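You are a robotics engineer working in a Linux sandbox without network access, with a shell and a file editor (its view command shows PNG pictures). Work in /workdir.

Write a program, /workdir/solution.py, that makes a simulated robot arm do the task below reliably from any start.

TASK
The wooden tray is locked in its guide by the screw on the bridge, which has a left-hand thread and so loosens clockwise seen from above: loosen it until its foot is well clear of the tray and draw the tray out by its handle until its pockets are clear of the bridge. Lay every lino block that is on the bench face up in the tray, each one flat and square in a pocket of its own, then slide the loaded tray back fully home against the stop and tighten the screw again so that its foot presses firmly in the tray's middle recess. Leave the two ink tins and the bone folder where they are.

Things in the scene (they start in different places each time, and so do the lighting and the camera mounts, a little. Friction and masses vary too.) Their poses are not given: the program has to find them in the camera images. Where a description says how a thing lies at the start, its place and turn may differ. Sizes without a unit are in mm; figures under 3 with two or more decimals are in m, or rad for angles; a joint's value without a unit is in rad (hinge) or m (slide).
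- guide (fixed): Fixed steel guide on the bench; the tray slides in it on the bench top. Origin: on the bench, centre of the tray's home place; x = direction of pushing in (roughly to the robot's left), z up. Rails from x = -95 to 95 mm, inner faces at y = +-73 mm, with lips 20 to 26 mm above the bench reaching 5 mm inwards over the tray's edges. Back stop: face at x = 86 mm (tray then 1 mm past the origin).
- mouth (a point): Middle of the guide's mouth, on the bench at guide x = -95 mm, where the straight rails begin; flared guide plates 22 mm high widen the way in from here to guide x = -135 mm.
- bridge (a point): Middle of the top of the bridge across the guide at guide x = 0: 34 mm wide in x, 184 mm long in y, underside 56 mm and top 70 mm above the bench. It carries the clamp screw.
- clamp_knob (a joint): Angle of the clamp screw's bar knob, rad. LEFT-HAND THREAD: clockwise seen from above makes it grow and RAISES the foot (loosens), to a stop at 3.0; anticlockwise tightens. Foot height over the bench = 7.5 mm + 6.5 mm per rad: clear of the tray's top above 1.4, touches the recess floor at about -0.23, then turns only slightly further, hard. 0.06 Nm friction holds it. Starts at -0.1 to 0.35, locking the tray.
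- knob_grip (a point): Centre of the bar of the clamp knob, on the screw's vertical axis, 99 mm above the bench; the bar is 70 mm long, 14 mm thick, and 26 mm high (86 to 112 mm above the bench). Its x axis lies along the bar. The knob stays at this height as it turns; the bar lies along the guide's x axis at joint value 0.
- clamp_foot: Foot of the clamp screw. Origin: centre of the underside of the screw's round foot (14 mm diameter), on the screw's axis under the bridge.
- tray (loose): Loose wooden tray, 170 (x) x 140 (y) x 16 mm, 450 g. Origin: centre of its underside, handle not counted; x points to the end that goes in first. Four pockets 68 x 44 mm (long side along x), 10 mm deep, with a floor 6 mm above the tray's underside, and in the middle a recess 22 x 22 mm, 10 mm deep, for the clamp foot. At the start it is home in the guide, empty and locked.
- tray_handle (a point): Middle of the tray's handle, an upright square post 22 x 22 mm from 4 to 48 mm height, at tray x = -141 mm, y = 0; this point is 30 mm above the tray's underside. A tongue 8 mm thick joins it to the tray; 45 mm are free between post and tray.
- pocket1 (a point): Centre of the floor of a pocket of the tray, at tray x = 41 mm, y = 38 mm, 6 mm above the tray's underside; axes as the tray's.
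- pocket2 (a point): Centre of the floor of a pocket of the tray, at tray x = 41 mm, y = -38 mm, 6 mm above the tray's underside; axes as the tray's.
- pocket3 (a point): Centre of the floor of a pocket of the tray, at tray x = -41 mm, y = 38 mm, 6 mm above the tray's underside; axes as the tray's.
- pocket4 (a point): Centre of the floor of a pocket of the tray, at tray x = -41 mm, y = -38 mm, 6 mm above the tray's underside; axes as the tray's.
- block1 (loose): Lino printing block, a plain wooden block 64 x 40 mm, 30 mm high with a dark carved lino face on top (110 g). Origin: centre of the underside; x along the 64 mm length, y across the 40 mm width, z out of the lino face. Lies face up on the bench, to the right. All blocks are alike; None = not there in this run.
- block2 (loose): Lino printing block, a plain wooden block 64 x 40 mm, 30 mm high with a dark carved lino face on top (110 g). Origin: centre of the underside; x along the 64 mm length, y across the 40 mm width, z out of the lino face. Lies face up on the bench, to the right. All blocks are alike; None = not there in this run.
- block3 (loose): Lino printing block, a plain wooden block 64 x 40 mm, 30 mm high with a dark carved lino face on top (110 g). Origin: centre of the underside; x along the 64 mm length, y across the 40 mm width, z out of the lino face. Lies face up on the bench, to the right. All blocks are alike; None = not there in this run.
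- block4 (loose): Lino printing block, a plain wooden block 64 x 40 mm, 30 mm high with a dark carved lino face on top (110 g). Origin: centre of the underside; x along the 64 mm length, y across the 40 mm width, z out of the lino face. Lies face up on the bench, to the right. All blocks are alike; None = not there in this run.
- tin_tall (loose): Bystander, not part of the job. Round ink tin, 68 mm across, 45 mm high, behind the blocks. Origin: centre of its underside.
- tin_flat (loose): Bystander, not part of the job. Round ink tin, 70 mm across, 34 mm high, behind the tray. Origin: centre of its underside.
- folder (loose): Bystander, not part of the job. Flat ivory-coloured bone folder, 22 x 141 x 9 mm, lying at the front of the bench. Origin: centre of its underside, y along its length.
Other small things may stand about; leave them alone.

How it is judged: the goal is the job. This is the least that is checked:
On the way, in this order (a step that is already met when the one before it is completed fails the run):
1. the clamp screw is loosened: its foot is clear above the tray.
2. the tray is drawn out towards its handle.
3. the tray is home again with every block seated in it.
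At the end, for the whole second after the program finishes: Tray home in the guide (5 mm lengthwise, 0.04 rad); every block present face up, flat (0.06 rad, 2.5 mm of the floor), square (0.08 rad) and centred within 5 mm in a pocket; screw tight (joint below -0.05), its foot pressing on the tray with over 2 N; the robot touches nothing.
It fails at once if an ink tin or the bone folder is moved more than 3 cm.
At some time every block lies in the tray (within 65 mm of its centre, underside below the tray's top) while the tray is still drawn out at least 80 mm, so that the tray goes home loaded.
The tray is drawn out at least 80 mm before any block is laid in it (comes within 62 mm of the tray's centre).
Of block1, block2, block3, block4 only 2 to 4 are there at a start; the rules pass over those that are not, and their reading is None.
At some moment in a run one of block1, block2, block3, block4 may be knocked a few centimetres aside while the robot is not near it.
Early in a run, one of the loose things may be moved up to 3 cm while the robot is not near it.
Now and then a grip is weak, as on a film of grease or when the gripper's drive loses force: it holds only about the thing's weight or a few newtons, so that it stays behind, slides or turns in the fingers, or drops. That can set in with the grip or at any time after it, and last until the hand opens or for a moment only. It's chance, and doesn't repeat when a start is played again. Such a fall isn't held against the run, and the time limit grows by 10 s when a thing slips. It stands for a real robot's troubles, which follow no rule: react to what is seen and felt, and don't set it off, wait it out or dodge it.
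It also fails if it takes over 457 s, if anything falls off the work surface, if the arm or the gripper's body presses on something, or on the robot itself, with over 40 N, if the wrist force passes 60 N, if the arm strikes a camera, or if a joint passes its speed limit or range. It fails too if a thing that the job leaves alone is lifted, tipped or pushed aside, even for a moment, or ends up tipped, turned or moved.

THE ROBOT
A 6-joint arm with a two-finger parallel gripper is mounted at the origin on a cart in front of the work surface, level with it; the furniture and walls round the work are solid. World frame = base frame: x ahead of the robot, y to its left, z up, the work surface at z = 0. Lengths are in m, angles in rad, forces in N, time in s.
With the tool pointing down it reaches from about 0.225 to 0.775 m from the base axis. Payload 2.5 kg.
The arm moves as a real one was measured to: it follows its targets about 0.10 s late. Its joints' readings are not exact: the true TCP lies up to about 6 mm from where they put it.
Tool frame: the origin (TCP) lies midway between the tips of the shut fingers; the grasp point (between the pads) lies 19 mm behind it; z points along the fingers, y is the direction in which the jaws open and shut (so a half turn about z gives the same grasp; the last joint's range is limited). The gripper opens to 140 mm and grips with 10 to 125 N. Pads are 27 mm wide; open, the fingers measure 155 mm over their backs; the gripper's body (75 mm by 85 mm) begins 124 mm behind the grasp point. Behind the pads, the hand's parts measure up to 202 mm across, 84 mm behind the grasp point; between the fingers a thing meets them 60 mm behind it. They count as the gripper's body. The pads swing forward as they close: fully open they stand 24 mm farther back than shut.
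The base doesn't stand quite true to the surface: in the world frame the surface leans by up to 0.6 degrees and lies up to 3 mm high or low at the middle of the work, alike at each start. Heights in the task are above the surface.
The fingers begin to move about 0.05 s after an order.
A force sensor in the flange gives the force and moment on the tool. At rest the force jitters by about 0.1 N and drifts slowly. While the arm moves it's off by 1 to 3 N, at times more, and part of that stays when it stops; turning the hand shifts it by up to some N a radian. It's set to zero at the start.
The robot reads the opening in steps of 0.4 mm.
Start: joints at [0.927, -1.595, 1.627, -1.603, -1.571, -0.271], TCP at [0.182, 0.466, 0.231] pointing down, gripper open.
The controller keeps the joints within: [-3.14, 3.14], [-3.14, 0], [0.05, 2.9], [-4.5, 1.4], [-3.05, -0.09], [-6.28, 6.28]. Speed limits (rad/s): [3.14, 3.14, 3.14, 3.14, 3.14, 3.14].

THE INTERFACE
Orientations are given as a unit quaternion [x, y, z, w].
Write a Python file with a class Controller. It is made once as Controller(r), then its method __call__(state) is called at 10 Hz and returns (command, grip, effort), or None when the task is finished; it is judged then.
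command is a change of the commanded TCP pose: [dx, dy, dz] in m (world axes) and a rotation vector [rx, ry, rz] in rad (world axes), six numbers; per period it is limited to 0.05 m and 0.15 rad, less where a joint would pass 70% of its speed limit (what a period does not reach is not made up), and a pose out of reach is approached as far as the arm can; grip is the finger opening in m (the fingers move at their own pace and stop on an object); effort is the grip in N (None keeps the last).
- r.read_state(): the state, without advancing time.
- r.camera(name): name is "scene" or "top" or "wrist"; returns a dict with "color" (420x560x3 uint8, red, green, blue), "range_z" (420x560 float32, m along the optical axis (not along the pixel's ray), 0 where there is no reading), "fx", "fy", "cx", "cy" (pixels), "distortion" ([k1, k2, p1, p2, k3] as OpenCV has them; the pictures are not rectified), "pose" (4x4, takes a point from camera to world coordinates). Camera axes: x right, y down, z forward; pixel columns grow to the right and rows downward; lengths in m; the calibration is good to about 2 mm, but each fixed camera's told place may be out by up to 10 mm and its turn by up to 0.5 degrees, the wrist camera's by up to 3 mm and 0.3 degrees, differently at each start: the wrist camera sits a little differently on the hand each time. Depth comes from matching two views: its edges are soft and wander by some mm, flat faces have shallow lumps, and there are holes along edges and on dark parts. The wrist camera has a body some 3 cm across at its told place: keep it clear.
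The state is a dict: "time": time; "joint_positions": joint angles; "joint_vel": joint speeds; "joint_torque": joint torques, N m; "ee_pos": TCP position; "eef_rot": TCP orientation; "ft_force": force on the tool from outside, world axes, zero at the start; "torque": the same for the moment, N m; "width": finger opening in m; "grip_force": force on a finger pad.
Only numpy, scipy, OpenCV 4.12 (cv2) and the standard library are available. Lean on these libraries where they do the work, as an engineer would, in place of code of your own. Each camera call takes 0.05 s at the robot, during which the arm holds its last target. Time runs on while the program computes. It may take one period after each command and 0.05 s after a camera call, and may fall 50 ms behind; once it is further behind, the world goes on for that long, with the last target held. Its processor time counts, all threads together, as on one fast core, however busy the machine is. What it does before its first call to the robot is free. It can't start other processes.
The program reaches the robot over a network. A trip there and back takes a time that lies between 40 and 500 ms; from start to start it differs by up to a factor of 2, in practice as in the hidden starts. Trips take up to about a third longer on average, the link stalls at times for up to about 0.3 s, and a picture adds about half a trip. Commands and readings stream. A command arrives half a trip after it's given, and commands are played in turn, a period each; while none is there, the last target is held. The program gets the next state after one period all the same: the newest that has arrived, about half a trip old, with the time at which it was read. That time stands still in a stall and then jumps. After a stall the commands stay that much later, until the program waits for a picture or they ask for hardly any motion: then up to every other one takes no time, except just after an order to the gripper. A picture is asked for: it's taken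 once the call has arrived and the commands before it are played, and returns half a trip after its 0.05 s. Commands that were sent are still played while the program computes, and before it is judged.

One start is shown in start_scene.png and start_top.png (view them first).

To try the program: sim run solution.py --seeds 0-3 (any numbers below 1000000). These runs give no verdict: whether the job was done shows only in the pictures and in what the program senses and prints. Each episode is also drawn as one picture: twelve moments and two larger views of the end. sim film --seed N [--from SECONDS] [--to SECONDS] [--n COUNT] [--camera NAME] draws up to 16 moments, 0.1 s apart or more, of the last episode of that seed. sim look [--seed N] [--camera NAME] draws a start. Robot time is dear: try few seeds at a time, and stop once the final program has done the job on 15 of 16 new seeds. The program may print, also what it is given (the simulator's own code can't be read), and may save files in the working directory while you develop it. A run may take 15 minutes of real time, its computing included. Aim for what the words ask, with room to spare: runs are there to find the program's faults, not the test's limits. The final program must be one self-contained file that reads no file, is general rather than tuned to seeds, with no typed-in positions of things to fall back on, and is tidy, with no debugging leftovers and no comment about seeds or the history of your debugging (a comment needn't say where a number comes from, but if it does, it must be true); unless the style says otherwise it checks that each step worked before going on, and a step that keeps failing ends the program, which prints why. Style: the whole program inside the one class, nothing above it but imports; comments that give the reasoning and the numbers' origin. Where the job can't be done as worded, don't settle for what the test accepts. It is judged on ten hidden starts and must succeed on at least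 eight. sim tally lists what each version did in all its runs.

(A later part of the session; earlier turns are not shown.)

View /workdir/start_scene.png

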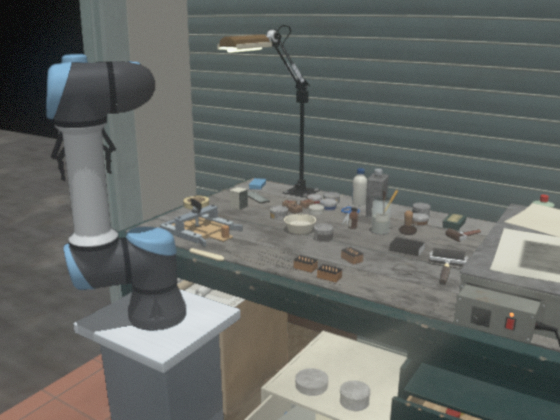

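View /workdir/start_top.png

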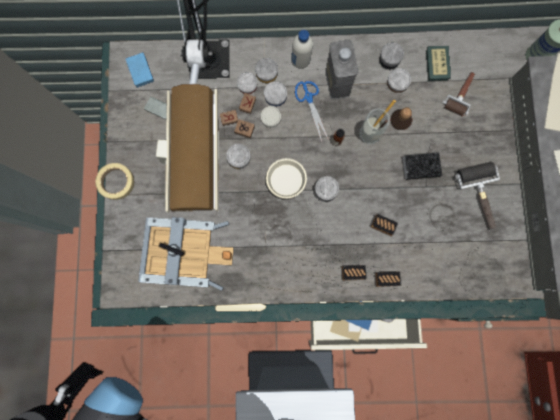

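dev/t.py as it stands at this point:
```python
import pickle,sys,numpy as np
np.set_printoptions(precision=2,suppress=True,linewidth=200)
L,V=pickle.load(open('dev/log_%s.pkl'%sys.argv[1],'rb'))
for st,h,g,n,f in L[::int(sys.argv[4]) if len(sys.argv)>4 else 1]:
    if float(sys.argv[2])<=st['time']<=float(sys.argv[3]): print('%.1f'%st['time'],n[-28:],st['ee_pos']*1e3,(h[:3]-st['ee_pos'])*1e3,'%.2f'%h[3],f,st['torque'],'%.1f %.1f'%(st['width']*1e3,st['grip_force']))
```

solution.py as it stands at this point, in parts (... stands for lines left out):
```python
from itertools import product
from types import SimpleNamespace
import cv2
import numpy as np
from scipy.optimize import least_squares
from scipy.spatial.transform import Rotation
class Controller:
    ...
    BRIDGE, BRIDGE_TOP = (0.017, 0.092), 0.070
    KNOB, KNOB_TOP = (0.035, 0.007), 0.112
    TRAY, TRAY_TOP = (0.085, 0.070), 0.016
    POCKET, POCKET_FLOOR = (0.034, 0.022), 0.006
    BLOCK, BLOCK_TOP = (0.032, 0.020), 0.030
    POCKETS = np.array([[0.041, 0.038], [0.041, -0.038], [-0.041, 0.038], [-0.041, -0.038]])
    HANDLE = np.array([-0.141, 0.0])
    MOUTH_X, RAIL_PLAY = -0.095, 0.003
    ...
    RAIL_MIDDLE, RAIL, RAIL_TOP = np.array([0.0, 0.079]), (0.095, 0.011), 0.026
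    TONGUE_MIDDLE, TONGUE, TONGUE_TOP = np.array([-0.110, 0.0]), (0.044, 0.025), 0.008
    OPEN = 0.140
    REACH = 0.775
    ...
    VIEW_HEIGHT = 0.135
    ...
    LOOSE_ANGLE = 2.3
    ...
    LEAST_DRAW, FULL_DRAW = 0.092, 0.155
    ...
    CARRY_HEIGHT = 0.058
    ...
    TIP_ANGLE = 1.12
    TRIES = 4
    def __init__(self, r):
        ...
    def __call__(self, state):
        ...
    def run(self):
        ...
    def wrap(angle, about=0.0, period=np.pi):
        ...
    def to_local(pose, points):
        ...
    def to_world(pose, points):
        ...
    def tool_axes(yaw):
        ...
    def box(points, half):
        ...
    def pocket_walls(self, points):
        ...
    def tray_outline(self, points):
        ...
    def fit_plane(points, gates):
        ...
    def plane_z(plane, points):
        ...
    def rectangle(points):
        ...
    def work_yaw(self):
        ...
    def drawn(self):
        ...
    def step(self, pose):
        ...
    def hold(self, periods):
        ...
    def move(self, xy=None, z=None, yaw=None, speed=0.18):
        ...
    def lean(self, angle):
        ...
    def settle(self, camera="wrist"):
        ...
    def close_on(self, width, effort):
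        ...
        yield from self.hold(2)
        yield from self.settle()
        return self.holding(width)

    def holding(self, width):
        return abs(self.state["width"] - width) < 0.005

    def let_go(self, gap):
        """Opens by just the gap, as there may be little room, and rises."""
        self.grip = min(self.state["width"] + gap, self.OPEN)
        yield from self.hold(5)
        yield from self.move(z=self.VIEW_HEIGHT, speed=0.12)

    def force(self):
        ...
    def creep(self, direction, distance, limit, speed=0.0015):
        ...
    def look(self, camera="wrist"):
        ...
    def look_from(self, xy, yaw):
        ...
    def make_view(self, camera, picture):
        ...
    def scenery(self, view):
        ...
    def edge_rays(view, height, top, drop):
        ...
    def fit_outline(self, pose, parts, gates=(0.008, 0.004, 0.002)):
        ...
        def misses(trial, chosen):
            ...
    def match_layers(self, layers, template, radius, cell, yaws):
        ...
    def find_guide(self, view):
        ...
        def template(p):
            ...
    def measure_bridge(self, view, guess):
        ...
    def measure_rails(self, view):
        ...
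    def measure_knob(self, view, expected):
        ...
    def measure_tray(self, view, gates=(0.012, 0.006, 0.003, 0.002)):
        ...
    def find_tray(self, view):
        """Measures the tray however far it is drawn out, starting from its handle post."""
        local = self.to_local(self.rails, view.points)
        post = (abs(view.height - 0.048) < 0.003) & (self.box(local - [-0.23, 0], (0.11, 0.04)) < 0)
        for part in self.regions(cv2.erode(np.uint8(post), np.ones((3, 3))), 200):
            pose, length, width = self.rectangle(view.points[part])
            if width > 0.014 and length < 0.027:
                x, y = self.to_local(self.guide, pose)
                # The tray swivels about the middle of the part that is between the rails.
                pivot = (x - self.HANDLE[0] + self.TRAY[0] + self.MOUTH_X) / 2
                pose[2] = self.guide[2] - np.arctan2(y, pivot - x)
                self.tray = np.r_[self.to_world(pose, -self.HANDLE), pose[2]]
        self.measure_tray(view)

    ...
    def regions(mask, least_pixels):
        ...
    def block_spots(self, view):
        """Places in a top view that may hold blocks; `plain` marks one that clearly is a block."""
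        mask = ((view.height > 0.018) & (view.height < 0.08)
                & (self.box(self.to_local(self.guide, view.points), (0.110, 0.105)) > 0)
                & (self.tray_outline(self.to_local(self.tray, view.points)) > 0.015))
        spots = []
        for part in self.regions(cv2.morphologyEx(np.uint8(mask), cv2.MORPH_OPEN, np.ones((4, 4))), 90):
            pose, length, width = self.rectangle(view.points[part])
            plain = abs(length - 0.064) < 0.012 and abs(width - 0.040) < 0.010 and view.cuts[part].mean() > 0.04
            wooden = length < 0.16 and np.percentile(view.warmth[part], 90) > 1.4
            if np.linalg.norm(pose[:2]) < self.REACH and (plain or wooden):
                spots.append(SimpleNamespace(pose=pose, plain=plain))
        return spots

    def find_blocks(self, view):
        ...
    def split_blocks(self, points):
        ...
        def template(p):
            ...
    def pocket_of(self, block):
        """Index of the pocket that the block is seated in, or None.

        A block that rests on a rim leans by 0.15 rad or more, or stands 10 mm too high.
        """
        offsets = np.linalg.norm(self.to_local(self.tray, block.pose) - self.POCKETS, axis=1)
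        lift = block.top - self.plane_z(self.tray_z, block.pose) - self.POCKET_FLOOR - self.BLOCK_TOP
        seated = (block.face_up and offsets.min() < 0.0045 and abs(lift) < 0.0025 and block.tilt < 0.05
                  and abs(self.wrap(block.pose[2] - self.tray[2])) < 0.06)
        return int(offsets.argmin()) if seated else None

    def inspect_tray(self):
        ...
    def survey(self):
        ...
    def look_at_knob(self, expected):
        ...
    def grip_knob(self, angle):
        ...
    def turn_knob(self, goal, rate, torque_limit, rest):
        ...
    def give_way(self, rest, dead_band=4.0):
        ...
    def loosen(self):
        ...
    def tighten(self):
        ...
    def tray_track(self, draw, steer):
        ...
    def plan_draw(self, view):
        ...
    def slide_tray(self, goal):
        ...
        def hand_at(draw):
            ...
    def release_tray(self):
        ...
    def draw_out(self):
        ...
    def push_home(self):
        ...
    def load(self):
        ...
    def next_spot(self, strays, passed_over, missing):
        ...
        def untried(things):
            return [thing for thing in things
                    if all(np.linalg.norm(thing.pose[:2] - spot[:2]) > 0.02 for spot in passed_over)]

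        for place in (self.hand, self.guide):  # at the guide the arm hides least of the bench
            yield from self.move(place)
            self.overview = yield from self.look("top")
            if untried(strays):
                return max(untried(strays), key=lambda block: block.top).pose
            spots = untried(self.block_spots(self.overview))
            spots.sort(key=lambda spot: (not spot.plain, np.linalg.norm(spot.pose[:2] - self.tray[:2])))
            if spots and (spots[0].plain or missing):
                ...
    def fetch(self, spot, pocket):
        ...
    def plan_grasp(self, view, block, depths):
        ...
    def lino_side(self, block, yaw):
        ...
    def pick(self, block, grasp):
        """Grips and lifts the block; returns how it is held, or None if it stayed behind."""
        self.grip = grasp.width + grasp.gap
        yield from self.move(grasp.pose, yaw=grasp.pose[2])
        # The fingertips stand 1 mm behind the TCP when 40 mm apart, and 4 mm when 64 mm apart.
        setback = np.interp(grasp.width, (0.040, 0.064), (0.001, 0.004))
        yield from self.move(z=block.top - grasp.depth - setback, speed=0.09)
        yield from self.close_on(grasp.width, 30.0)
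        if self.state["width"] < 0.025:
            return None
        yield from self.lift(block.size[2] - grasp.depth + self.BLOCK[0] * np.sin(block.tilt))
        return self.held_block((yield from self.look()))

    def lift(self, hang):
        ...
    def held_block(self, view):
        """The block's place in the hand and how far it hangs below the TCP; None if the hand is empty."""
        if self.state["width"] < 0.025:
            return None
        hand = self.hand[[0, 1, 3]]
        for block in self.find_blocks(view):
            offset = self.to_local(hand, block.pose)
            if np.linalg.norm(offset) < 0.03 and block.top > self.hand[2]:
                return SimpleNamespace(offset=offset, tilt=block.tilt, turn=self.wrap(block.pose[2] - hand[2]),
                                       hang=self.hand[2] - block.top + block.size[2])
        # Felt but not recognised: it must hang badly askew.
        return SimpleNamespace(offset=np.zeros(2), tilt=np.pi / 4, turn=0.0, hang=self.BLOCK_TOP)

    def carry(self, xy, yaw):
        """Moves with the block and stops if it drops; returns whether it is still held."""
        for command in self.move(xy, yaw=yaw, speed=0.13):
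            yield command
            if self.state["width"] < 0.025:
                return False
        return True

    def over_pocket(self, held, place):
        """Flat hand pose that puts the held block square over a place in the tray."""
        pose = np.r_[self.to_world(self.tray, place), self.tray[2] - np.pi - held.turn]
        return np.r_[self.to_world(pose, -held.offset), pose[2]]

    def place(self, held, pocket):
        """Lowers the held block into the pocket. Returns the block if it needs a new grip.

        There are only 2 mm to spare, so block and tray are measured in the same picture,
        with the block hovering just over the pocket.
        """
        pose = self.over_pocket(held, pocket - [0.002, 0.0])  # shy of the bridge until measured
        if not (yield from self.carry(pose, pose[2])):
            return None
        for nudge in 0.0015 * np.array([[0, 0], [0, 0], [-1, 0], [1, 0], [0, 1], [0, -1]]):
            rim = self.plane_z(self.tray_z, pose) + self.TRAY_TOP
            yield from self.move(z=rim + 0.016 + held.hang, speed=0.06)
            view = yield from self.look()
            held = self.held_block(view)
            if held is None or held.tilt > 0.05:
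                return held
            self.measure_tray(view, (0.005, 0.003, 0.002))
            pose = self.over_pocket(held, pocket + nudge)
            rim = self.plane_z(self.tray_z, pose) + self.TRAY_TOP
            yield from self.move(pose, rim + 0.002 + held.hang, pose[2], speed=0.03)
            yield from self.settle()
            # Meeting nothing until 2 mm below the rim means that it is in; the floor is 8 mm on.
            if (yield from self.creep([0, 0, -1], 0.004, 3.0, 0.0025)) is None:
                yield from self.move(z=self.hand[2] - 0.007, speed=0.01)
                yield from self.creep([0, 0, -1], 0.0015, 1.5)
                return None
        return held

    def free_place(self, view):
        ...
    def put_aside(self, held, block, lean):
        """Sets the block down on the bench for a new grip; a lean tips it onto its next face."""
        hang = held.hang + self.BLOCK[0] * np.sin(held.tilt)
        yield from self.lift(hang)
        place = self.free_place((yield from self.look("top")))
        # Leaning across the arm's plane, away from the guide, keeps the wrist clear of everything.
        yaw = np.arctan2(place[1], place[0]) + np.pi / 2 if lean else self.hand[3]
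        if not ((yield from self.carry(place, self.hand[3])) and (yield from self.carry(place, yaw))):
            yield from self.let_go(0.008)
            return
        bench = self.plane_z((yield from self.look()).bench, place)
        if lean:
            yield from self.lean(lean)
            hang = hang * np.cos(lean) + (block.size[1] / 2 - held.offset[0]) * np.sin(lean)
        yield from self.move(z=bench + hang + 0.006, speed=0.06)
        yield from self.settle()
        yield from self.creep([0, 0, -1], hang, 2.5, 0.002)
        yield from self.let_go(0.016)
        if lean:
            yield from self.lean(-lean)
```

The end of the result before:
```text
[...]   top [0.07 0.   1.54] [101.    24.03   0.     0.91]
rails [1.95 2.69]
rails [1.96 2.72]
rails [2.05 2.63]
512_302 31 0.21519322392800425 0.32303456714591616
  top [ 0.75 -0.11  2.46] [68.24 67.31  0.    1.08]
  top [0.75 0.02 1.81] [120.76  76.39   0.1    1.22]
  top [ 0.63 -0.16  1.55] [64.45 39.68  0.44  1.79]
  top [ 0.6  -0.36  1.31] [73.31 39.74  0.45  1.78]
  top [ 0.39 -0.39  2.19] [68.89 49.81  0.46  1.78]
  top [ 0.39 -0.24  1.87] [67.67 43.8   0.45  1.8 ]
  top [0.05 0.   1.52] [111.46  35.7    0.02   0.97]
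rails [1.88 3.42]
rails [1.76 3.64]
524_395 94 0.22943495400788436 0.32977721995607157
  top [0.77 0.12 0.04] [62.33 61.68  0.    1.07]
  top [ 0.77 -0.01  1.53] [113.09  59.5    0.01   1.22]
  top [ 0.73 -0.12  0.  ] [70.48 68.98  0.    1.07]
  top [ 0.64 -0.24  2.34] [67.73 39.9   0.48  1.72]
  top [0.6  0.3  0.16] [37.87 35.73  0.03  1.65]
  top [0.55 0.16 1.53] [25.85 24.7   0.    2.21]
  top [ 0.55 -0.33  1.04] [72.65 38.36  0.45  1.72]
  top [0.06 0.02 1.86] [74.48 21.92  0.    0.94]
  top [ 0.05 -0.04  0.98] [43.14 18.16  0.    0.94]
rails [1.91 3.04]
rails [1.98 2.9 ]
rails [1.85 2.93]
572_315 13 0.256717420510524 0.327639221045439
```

```bash
cd /workdir; python3 - <<'E'
s=open('solution.py').read()
i=s.index("            pose, length, width = self.rectangle(view.points[part])\n            plain");j=s.index("        return spots")
s=s[:i]+'''            pose, length, _ = self.rectangle(view.points[part])
            wooden = np.percentile(view.warmth[part], 90) > 1.3  # tins and bench are near 1
            if wooden and length < 0.16 and np.linalg.norm(pose[:2]) < self.REACH:
                spots.append(SimpleNamespace(pose=pose, plain=length > 0.05 and view.cuts[part].mean() > 0.25))
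'''+s[j:]
open('solution.py','w').write(s)
E
cat > dev/inj.py <<'E'
B2=Controller
class Controller(B2):
    n=0;tipped=False
    def plan_grasp(s,v,b,d):
        if not s.tipped:
            s.tipped=True;b.face_up=False;d=(.017,);s.p('INJECT tip')
        return super().plan_grasp(v,b,d)
    def place(s,held,pocket):
        s.n+=1
        if s.n in(2,4):
            pose=s.over_pocket(held,pocket);d=s.hand[:2]-pose[:2];k=np.random.default_rng(int(s.guide[0]*1e6)+s.n).uniform(.01,.13)
            p=pose[:2]+d/np.linalg.norm(d)*k;s.p('INJECT drop',round(k,3));t=0
            for c in super().place(held,pocket):
                if t or np.linalg.norm(s.hand[:2]-pose[:2])<k: t+=1
                yield (c[0],.046 if 0<t<4 else c[1],c[2])
            return None
        return (yield from super().place(held,pocket))
    def tighten(s):
        yield from super().tighten()
        a=[]
        for i in range(12):
            a.append(Base.measure_knob(s,Base.make_view(s,'wrist',s.r.camera('wrist')),0))
        s.p('after',np.array(a)*1e3)
E
rm dev/log_* dev/view_*; time X=dev/inj.py dev/go 33,1,20,25
```

```text
seed 33: ran (254.73 s, 0.6 s of it while the program computed)
  peaks (forces smoothed over 0.04 s; joint_speed as a share of its limit): {'wrist_N': 14.72, 'joint_speed': 0.38}
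  printed:
    19.5 guide [ 511.7  306.2 1486.4] z -4.3 cam [-3.5 -1.  -0.4] n 2
    21.7 knob -0.010 bridge off [-0.2  0.1 -0.9]
    35.5 knob 2.297 bridge off [-0.8 -0.  -2.7]
    37.8 tray [-0.2  0.2 -1.2]
    37.8 plan 0.094 0.75 rails [2.  2.3]
    51.9 tray [-94.9   2.2 -52.9]
    53.5 tray [-95.2   1.3 -55.2]
    57.9 INJECT tip
    69.9 ASIDE (0.064, 0.04, 0.03) False tilt 0.01 1.12
    109.0 ASIDE (0.064, 0.03, 0.04) False tilt 0.02 1.12
    153.9 tray [-95.2   1.3 -54.6] | 2 [-0.7 -0.4  4.7] z36.3 t0.00
    165.5 INJECT drop 0.063
    169.4 DROPPED
    172.3 tray [-95.2   1.3 -54.9] | None [-121.7  -55.7    6.1] z29.8 t0.01 | 2 [-0.6 -0.5 -5.8] z36.3 t0.01
    180.9 held None w0.0
    203.2 tray [-95.2   1.3 -54.7] | 3 [-0.3  0.2  3.1] z36.0 t0.00 | 2 [-0.7 -0.4  0.9] z36.2 t0.00
    225.9 tray [ 0.7  0.4 -4.4]
    228.2 knob 2.297 bridge off [-1.  0. -4.]
    247.3 knob -0.250 bridge off [-0.6  0.3 -0.2]
    247.3 after [-256.3 -242.1 -248.2 -242.3 -247.7 -255.1 -238.8 -250.8 -244.4 -243.2 -248.5 -237.2]
    Done: the loaded tray is home and clamped.
    log 511_306
seed 1: stopped at 177.97 s: the force at the wrist passed 60 N (177.97 s, 0.48 s of it while the program computed)
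  peaks (forces smoothed over 0.04 s; joint_speed as a share of its limit): {'wrist_N': 60.28, 'joint_speed': 0.39}
  printed:
    20.0 guide [ 524.3  395.2 1770.1] z -4.1 cam [0.9 0.9 0.5] n 4
    22.3 knob 0.164 bridge off [-0. -0. -0.]
    36.1 knob 2.299 bridge off [-0.4 -0.3 -6. ]
    38.5 tray [-0.8  0.  -1.3]
    38.5 plan 0.155 0.0 rails [1.8 3.3]
    55.7 tray [-155.8   -1.8   -2. ]
    57.2 tray [-155.7   -1.9   -3.2]
    61.8 INJECT tip
    73.7 ASIDE (0.064, 0.04, 0.03) False tilt 0.01 1.12
    113.9 ASIDE (0.064, 0.03, 0.04) False tilt 0.02 1.12
    160.9 tray [-155.8   -1.9   -2.2] | 0 [  0.1  -0.6 -17.6] z36.3 t0.01
    172.5 INJECT drop 0.024
seed 20: ran (370.36 s, 0.61 s of it while the program computed)
  peaks (forces smoothed over 0.04 s; joint_speed as a share of its limit): {'wrist_N': 28.38, 'joint_speed': 0.38}
  printed:
    20.0 guide [ 528.7  268.  1598.4] z -4.2 cam [ 0.  -1.2  0.6] n 4
    22.1 knob 0.200 bridge off [-0.1 -0.2  1.5]
    35.9 knob 2.290 bridge off [-0.  -0.1 -1.8]
    38.2 tray [-0.7 -0.8 -0.1]
    38.2 plan 0.155 0.0 rails [2.7 2.6]
    54.9 tray [-156.1   -1.6   -1.4]
    56.2 tray [-156.2   -1.6   -0.7]
    60.2 INJECT tip
    71.9 ASIDE (0.064, 0.04, 0.03) False tilt 0.02 1.12
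    110.8 ASIDE (0.064, 0.03, 0.04) False tilt 0.03 1.12
    157.9 tray [-156.2   -1.7   -2. ] | 0 [ 0.1 -0.5  2.1] z36.4 t0.02
    168.6 INJECT drop 0.032
    173.5 held None w0.0
    176.8 tray [-156.6   -1.9   -3. ] | None [ 37.3 -37.  -41.1] z41.3 t0.16 | 0 [ 0.5 -0.3 -1.4] z36.4 t0.01
    185.2 held (array([-0.8, -0.4]), 't0.162 turn0.021 hang11.5') w38.6
    185.2 ASIDE (0.064, 0.04, 0.03) True tilt 0.16 0.0
    218.9 tray [-156.6   -1.7   -2.7] | 1 [0.6 0.2 3.2] z36.3 t0.01 | 0 [ 0.2 -0.3  1.6] z36.4 t0.02
    229.8 INJECT drop 0.029
    234.8 held None w-0.0
    238.0 tray [-156.2   -3.7   12.2] | None [-51.5  35.  305.2] z45.3 t0.21 | 0 [ 0.5 -0.7 -5.1] z36.4 t0.02 | 1 [ 0.7 -0.3 14.9] z36.2 t0.01
    246.7 held (array([-1.8, -0.9]), 't0.203 turn-0.002 hang11.6') w39.7
    246.7 ASIDE (0.064, 0.04, 0.03) True tilt 0.21 0.0
    279.8 tray [-156.1   -3.7   11.7] | 2 [ 0.2 -0.3 -8.8] z36.2 t0.01 | 0 [ 0.5 -0.6 -0.1] z36.4 t0.02 | 1 [ 0.7 -0.1  7.5] z36.3 t0.01
    307.0 tray [-156.1   -3.7   12.3] | 2 [  0.   -0.3 -10.2] z36.2 t0.01 | 3 [-0.1 -0.3 -7.2] z36.1 t0.01 | 0 [ 0.3 -0.6  0.4] z36.4 t0.02 | 1 [ 0.5 -0.2  1.7] z36.2 t0.01
    316.4 SLIDE FAILED
    320.0 tray [-153.4   -2.4    1.8] | 3 [-0.1 -0.1 -9.1] z36.1 t0.01 | 2 [  0.3   0.1 -20.6] z36.2 t0.01 | 1 [ 0.4 -0.4 13.7] z36.2 t0.01 | 0 [ 0.9 -0.7 -8.2] z36.3 t0.01
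    341.1 tray [0.6 0.5 0.7] | 3 [ 0.5 -0.   3.8] z36.1 t0.01 | 2 [  0.8   0.2 -14.9] z36.3 t0.01
    343.5 knob 2.293 bridge off [ 0.2 -0.1 -2.2]
    362.8 knob -0.252 bridge off [ 0.2 -0.   0.4]
    362.8 after [-258.2 -258.9 -252.2 -250.5 -257.7 -253.6 -252.5 -255.5 -257.1 -248.5 -254.5 -254.6]
    Done: the loaded tray is home and clamped.
    log 528_267
seed 25: ran (239.12 s, 0.55 s of it while the program computed)
  peaks (forces smoothed over 0.04 s; joint_speed as a share of its limit): {'wrist_N': 17.45, 'joint_speed': 0.39}
  printed:
    20.4 guide [ 520.5  253.4 1536.6] z -4.3 cam [0.3 1.1 0.7] n 2
    22.7 knob -0.039 bridge off [ 0.1 -0.1  0.2]
    37.4 knob 2.307 bridge off [-0.2 -0.2 -1.6]
    39.9 tray [-1.2 -0.5 -1.2]
    39.9 plan 0.155 0.0 rails [1.8 2.7]
    56.9 tray [-155.8   -1.4   -0.3]
    58.4 tray [-155.7   -1.4   -0.4]
    63.0 INJECT tip
    75.1 ASIDE (0.064, 0.04, 0.03) False tilt 0.01 1.12
    115.5 ASIDE (0.064, 0.03, 0.04) False tilt 0.02 1.12
    161.0 tray [-155.7   -1.4   -0.1] | 2 [ 0.3 -0.5 -7.3] z36.3 t0.01
    172.7 INJECT drop 0.014
    177.9 held None w0.0
    181.0 tray [-155.6   -1.4   -0.7] | 3 [-0.6  0.2 46.9] z36.0 t0.01 | 2 [-0.3 -0.5 -4. ] z36.3 t0.01
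    207.8 tray [0.8 1.2 0.4] | None [-41.2 -38.2  61.1] z36.1 t0.01 | 2 [ 0.1 -0.7  4.7] z36.2 t0.00
    210.1 knob 2.298 bridge off [-0.3 -0.3 -1.2]
    230.0 knob -0.240 bridge off [ 0.4 -0.1 -1.7]
    230.0 after [-249.2 -240.3 -230.9 -235.6 -248.7 -242.2 -233.4 -232.8 -236.9 -234.8 -237.4 -231.5]
    Done: the loaded tray is home and clamped.
    log 520_253
seed 1 drawn, picture: /workdir/pics/film_18_1.png
seed 20 drawn, picture: /workdir/pics/film_18_20.png
seed 25 drawn, picture: /workdir/pics/film_18_25.png
seed 33 drawn, picture: /workdir/pics/film_18_33.png
4 run

real	6m58.647s
user	0m0.039s
sys	0m0.005s
```

```bash
cd /workdir; python3 dev/t.py 528_267 311.5 317 3; python3 - <<'E'
import pickle,numpy as np
L,_=pickle.load(open('dev/log_528_267.pkl','rb'))
print([(round(l[0]['time'],1),l[3],l[4].round()) for l in L if np.linalg.norm(l[4])>16][::3])
s=open('solution.py').read()
def rep(a,b,n=1):
    global s
    assert s.count(a)==n,(a,s.count(a)); s=s.replace(a,b)
def between(a,b,new):
    global s
    i=s.index(a);j=s.index(b,i) if b else len(s);s=s[:i]+new+s[j:]
rep("self.tray[2])) < 0.06)","self.tray[2])) < 0.075)")
between("    def carry(","    def over_pocket(",'''    def carry(self, xy=None, z=None, yaw=None, speed=0.13):
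        """Moves with the block and stops if it drops; returns whether it is still held."""
        for command in self.move(xy, z, yaw, speed):
            yield command
            if self.hand_empty:
                return False
        yield from self.settle()
        return not self.hand_empty

''')
rep('if self.state["width"] < 0.025:','if self.hand_empty:',2)
rep('''    def let_go(''','''    @property
    def hand_empty(self):
        return self.state["width"] < 0.025  # less than any side of a block

    def let_go(''')
between("        with the block hovering just over the pocket.","            # Meeting nothing",'''        with the block hovering just over the pocket. Should it drop, the fingers shut above
        it before the news arrives. The hand therefore halts wherever its tips would meet a
        fallen block's top, on the rim or in the pocket, and goes on only if still laden.
        """
        pose = self.over_pocket(held, pocket - [0.001, 0.0])  # shy of the bridge until measured
        if not (yield from self.carry(pose, yaw=pose[2])):
            return None
        self.effort = self.LIGHT_GRIP
        for nudge in 0.0015 * np.array([[0, 0], [0, 0], [-1, 0], [1, 0], [0, 1], [0, -1]]):
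            rim = self.plane_z(self.tray_z, pose) + self.TRAY_TOP
            yield from self.move(z=rim + max(self.BLOCK_TOP - 0.002, held.hang + 0.006), speed=0.06)
            view = yield from self.look()
            held = self.held_block(view)
            if held is None or held.tilt > 0.05:
                return held
            self.measure_tray(view, (0.005, 0.003, 0.002))
            pose = self.over_pocket(held, pocket + nudge)
            bench = self.plane_z(self.tray_z, pose)
            entry = bench + self.TRAY_TOP + 0.002 + held.hang
            halt = bench + self.POCKET_FLOOR + self.BLOCK_TOP - 0.002
            yield from self.move(pose, yaw=pose[2])
            for z in (halt, entry) if halt > entry else (entry,):
                if not (yield from self.carry(z=z, speed=0.03)):
                    return None
''')
rep("""(yield from self.carry(place, self.hand[3])) and (yield from self.carry(place, yaw))""","""(yield from self.carry(place)) and (not lean or (yield from self.carry(yaw=yaw)))""")
rep(" + np.pi / 2 if lean else self.hand[3]\n"," + np.pi / 2\n")
rep('''        yield from self.move(z=bench + hang + 0.006, speed=0.06)
        yield from self.settle()
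        yield from self.creep([0, 0, -1], hang, 2.5, 0.002)
''','''        self.effort = self.LIGHT_GRIP
        halt = block.size[2] - 0.002 + 0.0135 * np.sin(lean)  # as in place(), in case it drops
        if ((yield from self.carry(z=bench + max(halt, hang + 0.004), speed=0.06))
                and (yield from self.carry(z=bench + hang + 0.004, speed=0.03))):
            yield from self.creep([0, 0, -1], hang, 2.5, 0.002)
''')
rep("    REACH =","    # While it is set down a block is held so lightly that it slides before the force grows large.\n    LIGHT_GRIP = 15.0\n    REACH =")
open('solution.py','w').write(s)
E
cat > dev/inj.py <<'E'
B2=Controller
class Controller(B2):
    n=0
    def place(s,held,pocket):
        s.n+=1
        if s.n in(2,3,4):
            pose=s.over_pocket(held,pocket);rg=np.random.default_rng(int(s.guide[0]*1e6)+s.n);k=rg.uniform(.015,.12);zz=rg.uniform(.032,.05);s.p('INJECT drop',round(zz if s.n==3 else k,3));t=0
            for c in super().place(held,pocket):
                if t or (s.hand[2]<zz if s.n==3 else np.linalg.norm(s.hand[:2]-pose[:2])<k): t+=1
                yield (c[0],.046 if 0<t<3 else c[1],c[2])
            return None
        return (yield from super().place(held,pocket))
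    def tighten(s):
        yield from super().tighten()
        s.grip=.042
        yield from s.move(s.to_world(s.tray,s.HANDLE),yaw=s.tray[2]-np.pi)
        yield from s.move(z=s.plane_z(s.tray_z,s.hand)+.02,speed=.1);yield from s.settle();r=s.force()
        yield from s.close_on(.022,25.)
        d=np.r_[np.cos(s.guide[2]),np.sin(s.guide[2]),0];F=[]
        for i in range(26):
            yield from s.step(s.hand-np.r_[d,0]*.0001);F.append((s.force()-r)@d)
        s.p('TUG',np.array(F[::2]))
E
rm dev/log_* dev/view_*; time X=dev/inj.py dev/go 1,11,15,3
```

```text
311.7 lose_on/close_on/settle/hold [539.6  -26.28  14.28] [ 0.03  0.03 -0.11] -1.53 [-0.36 -6.91  3.16] [-0.07  0.58  0.47] 21.2 24.9
312.6 h_home/slide_tray/slide_tray [539.6  -26.27  14.22] [-1.06  0.29 -0.06] -1.53 [ 0.31 -6.82  2.11] [-0.17  0.33  0.43] 21.2 18.9
313.0 h_home/slide_tray/slide_tray [539.44 -26.26  14.21] [-2.59  1.8  -0.04] -1.54 [ 1.32 -7.15  0.89] [-0.2  -0.01  0.41] 21.2 18.7
313.3 h_home/slide_tray/slide_tray [538.07 -25.76  14.22] [-2.94  4.13 -0.06] -1.54 [ 1.8  -8.55 -0.19] [-0.58 -0.17  0.34] 21.2 18.4
313.6 h_home/slide_tray/slide_tray [536.64 -24.27  14.24] [-2.73  6.75 -0.08] -1.54 [ 2.82 -8.7   0.32] [-0.66 -0.29  0.2 ] 21.2 18.4
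313.9 h_home/slide_tray/slide_tray [534.95 -21.12  14.28] [-1.18  8.94 -0.12] -1.54 [ 2.88 -8.97  0.26] [-0.64 -0.46  0.11] 21.2 18.3
314.2 h_home/slide_tray/slide_tray [534.07 -16.34  14.28] [-0.48 10.58 -0.12] -1.54 [ 2.84 -8.54  0.36] [-0.6  -0.46  0.13] 21.2 17.7
314.5 h_home/slide_tray/slide_tray [533.92 -11.85  14.27] [-0.53 13.5  -0.11] -1.54 [ 2.85 -8.56 -0.3 ] [-0.62 -0.4   0.17] 21.2 18.3
314.7 h_home/slide_tray/slide_tray [533.74  -6.68  14.25] [-0.58 16.59 -0.09] -1.54 [ 2.38 -9.06 -0.13] [-0.64 -0.35  0.2 ] 21.2 18.3
315.1 e/slide_tray/slide_tray/move [533.32   2.84  14.13] [-0.24  9.74  0.03] -1.54 [ 2.1  -7.1  -0.21] [-0.12 -0.08  0.22] 0.4 0.0
315.4 _tray/slide_tray/settle/hold [533.12  10.97  14.15] [ 0.2  -8.13  0.01] -1.54 [ 1.74 -6.92 -0.37] [-0.12 -0.06  0.21] 0.0 0.0
315.7 _tray/slide_tray/settle/hold [533.12  10.46  14.16] [ 0.2  -7.62  0.  ] -1.54 [ 1.71 -5.87 -0.29] [-0.07 -0.06  0.2 ] 0.0 0.0
316.5 ome/release_tray/let_go/hold [533.31   2.84  14.16] [0.02 0.   0.01] -1.54 [ 1.88 -6.09 -0.16] [-0.1  -0.07  0.19] 0.0 0.0
316.8 ome/release_tray/let_go/hold [533.3    2.84  14.15] [ 0.02 -0.    0.02] -1.54 [ 1.96 -6.2  -0.04] [-0.1  -0.07  0.2 ] 0.0 0.0
[(20.3, 'loosen/look_at_knob/look_from/move', array([-5., -8., 14.])), (235.0, 'load/fetch/fetch/let_go/hold', array([-4., -5., 21.])), (235.3, 'load/fetch/fetch/let_go/move', array([-8., -8., 26.])), (235.6, 'load/fetch/fetch/let_go/move', array([-8., -8., 26.])), (288.6, 'load/fetch/fetch/pick/close_on/close_on/settle/hold', array([-2., -3., 16.])), (336.4, 'push_home/creep/creep', array([  1., -17.,   6.])), (336.6, 'push_home/settle/hold', array([  0., -19.,   6.])), (337.0, 'push_home/settle/hold', array([ -0., -21.,   6.]))]
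seed 1: ran (70.18 s, 0.47 s of it while the program computed)
  peaks (forces smoothed over 0.04 s; joint_speed as a share of its limit): {'wrist_N': 15.23, 'joint_speed': 0.37}
  printed:
    20.0 guide [ 524.3  395.2 1771.3] z -4.1 cam [1.  0.8 0.4] n 4
    22.3 knob 0.155 bridge off [-0.3 -0.2 -1.4]
    36.2 knob 2.298 bridge off [-0.2 -0.2 -7.6]
    38.5 tray [-1.  -0.3 -4.3]
    38.5 plan 0.155 0.0 rails [2.  3.3]
    55.7 tray [-155.7   -1.7   -1.3]
    57.2 tray [-155.7   -1.8   -2.5]
    Traceback (most recent call last):
      File "/workdir/dev/dbg.py", line 935, in __call__
        try: c=super().__call__(st)
               ~~~~~~~~~~~~~~~~^^^^
      File "/workdir/dev/dbg.py", line 69, in __call__
        return next(self.job, None)
      File "/workdir/dev/dbg.py", line 78, in run
        yield from self.load()
      File "/workdir/dev/dbg.py", line 721, in load
        if not (yield from self.fetch(spot, pocket)):
                ^^^^^^^^^^^^^^^^^^^^^^^^^^^^^^^^^^^
      File "/workdir/dev/dbg.py", line 973, in fetch
        ok=yield from super().fetch(*a)
           ^^^^^^^^^^^^^^^^^^^^^^^^^^^^
      File "/workdir/dev/dbg.py", line 765, in fetch
        held = yield from self.place(held, pocket)
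               ^^^^^^^^^^^^^^^^^^^^^^^^^^^^^^^^^^^
      File "/workdir/dev/dbg.py", line 992, in place
        return (yield from super().place(held,pocket))
                ^^^^^^^^^^^^^^^^^^^^^^^^^^^^^^^^^^^^^
      File "/workdir/dev/dbg.py", line 861, in place
        if not (yield from self.carry(pose, yaw=pose[2])):
                           ~~~~~~~~~~^^^^^^^^^^^^^^^^^^^
    TypeError: Controller.carry() got an unexpected keyword argument 'yaw'
    
    log 524_395
seed 11: ran (68.09 s, 0.52 s of it while the program computed)
  peaks (forces smoothed over 0.04 s; joint_speed as a share of its limit): {'wrist_N': 15.73, 'joint_speed': 0.37}
  printed:
    19.3 guide [ 485.2  285.  1399.6] z -4.5 cam [ 1.9 -2.7 -0.8] n 4
    21.5 knob 0.320 bridge off [ 0.3 -0.1  1.4]
    34.7 knob 2.292 bridge off [-0.2 -0.5 -1.7]
    37.4 tray [ 0.3  1.5 -3.7]
    37.4 plan 0.155 1.0 rails [0.7 2.6]
    54.5 tray [-156.4    6.8  -83.3]
    55.8 tray [-156.2    6.8  -82.7]
    Traceback (most recent call last):
      File "/workdir/dev/dbg.py", line 935, in __call__
        try: c=super().__call__(st)
               ~~~~~~~~~~~~~~~~^^^^
      File "/workdir/dev/dbg.py", line 69, in __call__
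        return next(self.job, None)
      File "/workdir/dev/dbg.py", line 78, in run
        yield from self.load()
      File "/workdir/dev/dbg.py", line 721, in load
        if not (yield from self.fetch(spot, pocket)):
                ^^^^^^^^^^^^^^^^^^^^^^^^^^^^^^^^^^^
      File "/workdir/dev/dbg.py", line 973, in fetch
        ok=yield from super().fetch(*a)
           ^^^^^^^^^^^^^^^^^^^^^^^^^^^^
      File "/workdir/dev/dbg.py", line 765, in fetch
        held = yield from self.place(held, pocket)
               ^^^^^^^^^^^^^^^^^^^^^^^^^^^^^^^^^^^
      File "/workdir/dev/dbg.py", line 992, in place
        return (yield from super().place(held,pocket))
                ^^^^^^^^^^^^^^^^^^^^^^^^^^^^^^^^^^^^^
      File "/workdir/dev/dbg.py", line 861, in place
        if not (yield from self.carry(pose, yaw=pose[2])):
                           ~~~~~~~~~~^^^^^^^^^^^^^^^^^^^
    TypeError: Controller.carry() got an unexpected keyword argument 'yaw'
    
    log 485_284
seed 15: ran (71.34 s, 0.45 s of it while the program computed)
  peaks (forces smoothed over 0.04 s; joint_speed as a share of its limit): {'wrist_N': 12.17, 'joint_speed': 0.37}
  printed:
    21.5 guide [ 520.5  380.  1405.7] z -4.1 cam [-0.1  1.5  2.2] n 3
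    23.6 knob 0.100 bridge off [-0.5  0.2  1.2]
    37.7 knob 2.303 bridge off [-0.   0.1  1.3]
    40.2 tray [-0.1 -0.6 -3.9]
    40.2 plan 0.155 0.0 rails [1.8 3. ]
    57.2 tray [-156.3   -1.8   -3. ]
    58.6 tray [-156.2   -1.7   -2.1]
    Traceback (most recent call last):
      File "/workdir/dev/dbg.py", line 935, in __call__
        try: c=super().__call__(st)
               ~~~~~~~~~~~~~~~~^^^^
      File "/workdir/dev/dbg.py", line 69, in __call__
        return next(self.job, None)
      File "/workdir/dev/dbg.py", line 78, in run
        yield from self.load()
      File "/workdir/dev/dbg.py", line 721, in load
        if not (yield from self.fetch(spot, pocket)):
                ^^^^^^^^^^^^^^^^^^^^^^^^^^^^^^^^^^^
      File "/workdir/dev/dbg.py", line 973, in fetch
        ok=yield from super().fetch(*a)
           ^^^^^^^^^^^^^^^^^^^^^^^^^^^^
      File "/workdir/dev/dbg.py", line 765, in fetch
        held = yield from self.place(held, pocket)
               ^^^^^^^^^^^^^^^^^^^^^^^^^^^^^^^^^^^
      File "/workdir/dev/dbg.py", line 992, in place
        return (yield from super().place(held,pocket))
                ^^^^^^^^^^^^^^^^^^^^^^^^^^^^^^^^^^^^^
      File "/workdir/dev/dbg.py", line 861, in place
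        if not (yield from self.carry(pose, yaw=pose[2])):
                           ~~~~~~~~~~^^^^^^^^^^^^^^^^^^^
    TypeError: Controller.carry() got an unexpected keyword argument 'yaw'
    
    log 520_379
seed 3: ran (69.88 s, 0.47 s of it while the program computed)
  peaks (forces smoothed over 0.04 s; joint_speed as a share of its limit): {'wrist_N': 12.79, 'joint_speed': 0.37}
  printed:
    20.7 guide [ 492.8  348.9 1620.7] z -4.3 cam [-0.4 -1.2  1.6] n 2
    23.0 knob 0.230 bridge off [ 0.1 -0.1  2.3]
    36.6 knob 2.293 bridge off [-0.   0.  -2.3]
    39.1 tray [-1.  -0.   0.4]
    39.1 plan 0.155 0.0 rails [2.  2.5]
    56.1 tray [-155.9   -1.7   -1.7]
    57.5 tray [-155.7   -1.7   -1.1]
    Traceback (most recent call last):
      File "/workdir/dev/dbg.py", line 935, in __call__
        try: c=super().__call__(st)
               ~~~~~~~~~~~~~~~~^^^^
      File "/workdir/dev/dbg.py", line 69, in __call__
        return next(self.job, None)
      File "/workdir/dev/dbg.py", line 78, in run
        yield from self.load()
      File "/workdir/dev/dbg.py", line 721, in load
        if not (yield from self.fetch(spot, pocket)):
                ^^^^^^^^^^^^^^^^^^^^^^^^^^^^^^^^^^^
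      File "/workdir/dev/dbg.py", line 973, in fetch
        ok=yield from super().fetch(*a)
           ^^^^^^^^^^^^^^^^^^^^^^^^^^^^
      File "/workdir/dev/dbg.py", line 765, in fetch
        held = yield from self.place(held, pocket)
               ^^^^^^^^^^^^^^^^^^^^^^^^^^^^^^^^^^^
      File "/workdir/dev/dbg.py", line 992, in place
        return (yield from super().place(held,pocket))
                ^^^^^^^^^^^^^^^^^^^^^^^^^^^^^^^^^^^^^
      File "/workdir/dev/dbg.py", line 861, in place
        if not (yield from self.carry(pose, yaw=pose[2])):
                           ~~~~~~~~~~^^^^^^^^^^^^^^^^^^^
    TypeError: Controller.carry() got an unexpected keyword argument 'yaw'
    
    log 492_348
seed 1 drawn, picture: /workdir/pics/film_22_1.png
seed 3 drawn, picture: /workdir/pics/film_22_3.png
seed 11 drawn, picture: /workdir/pics/film_22_11.png
seed 15 drawn, picture: /workdir/pics/film_22_15.png
4 run

real	1m0.993s
user	0m0.033s
sys	0m0.007s
```

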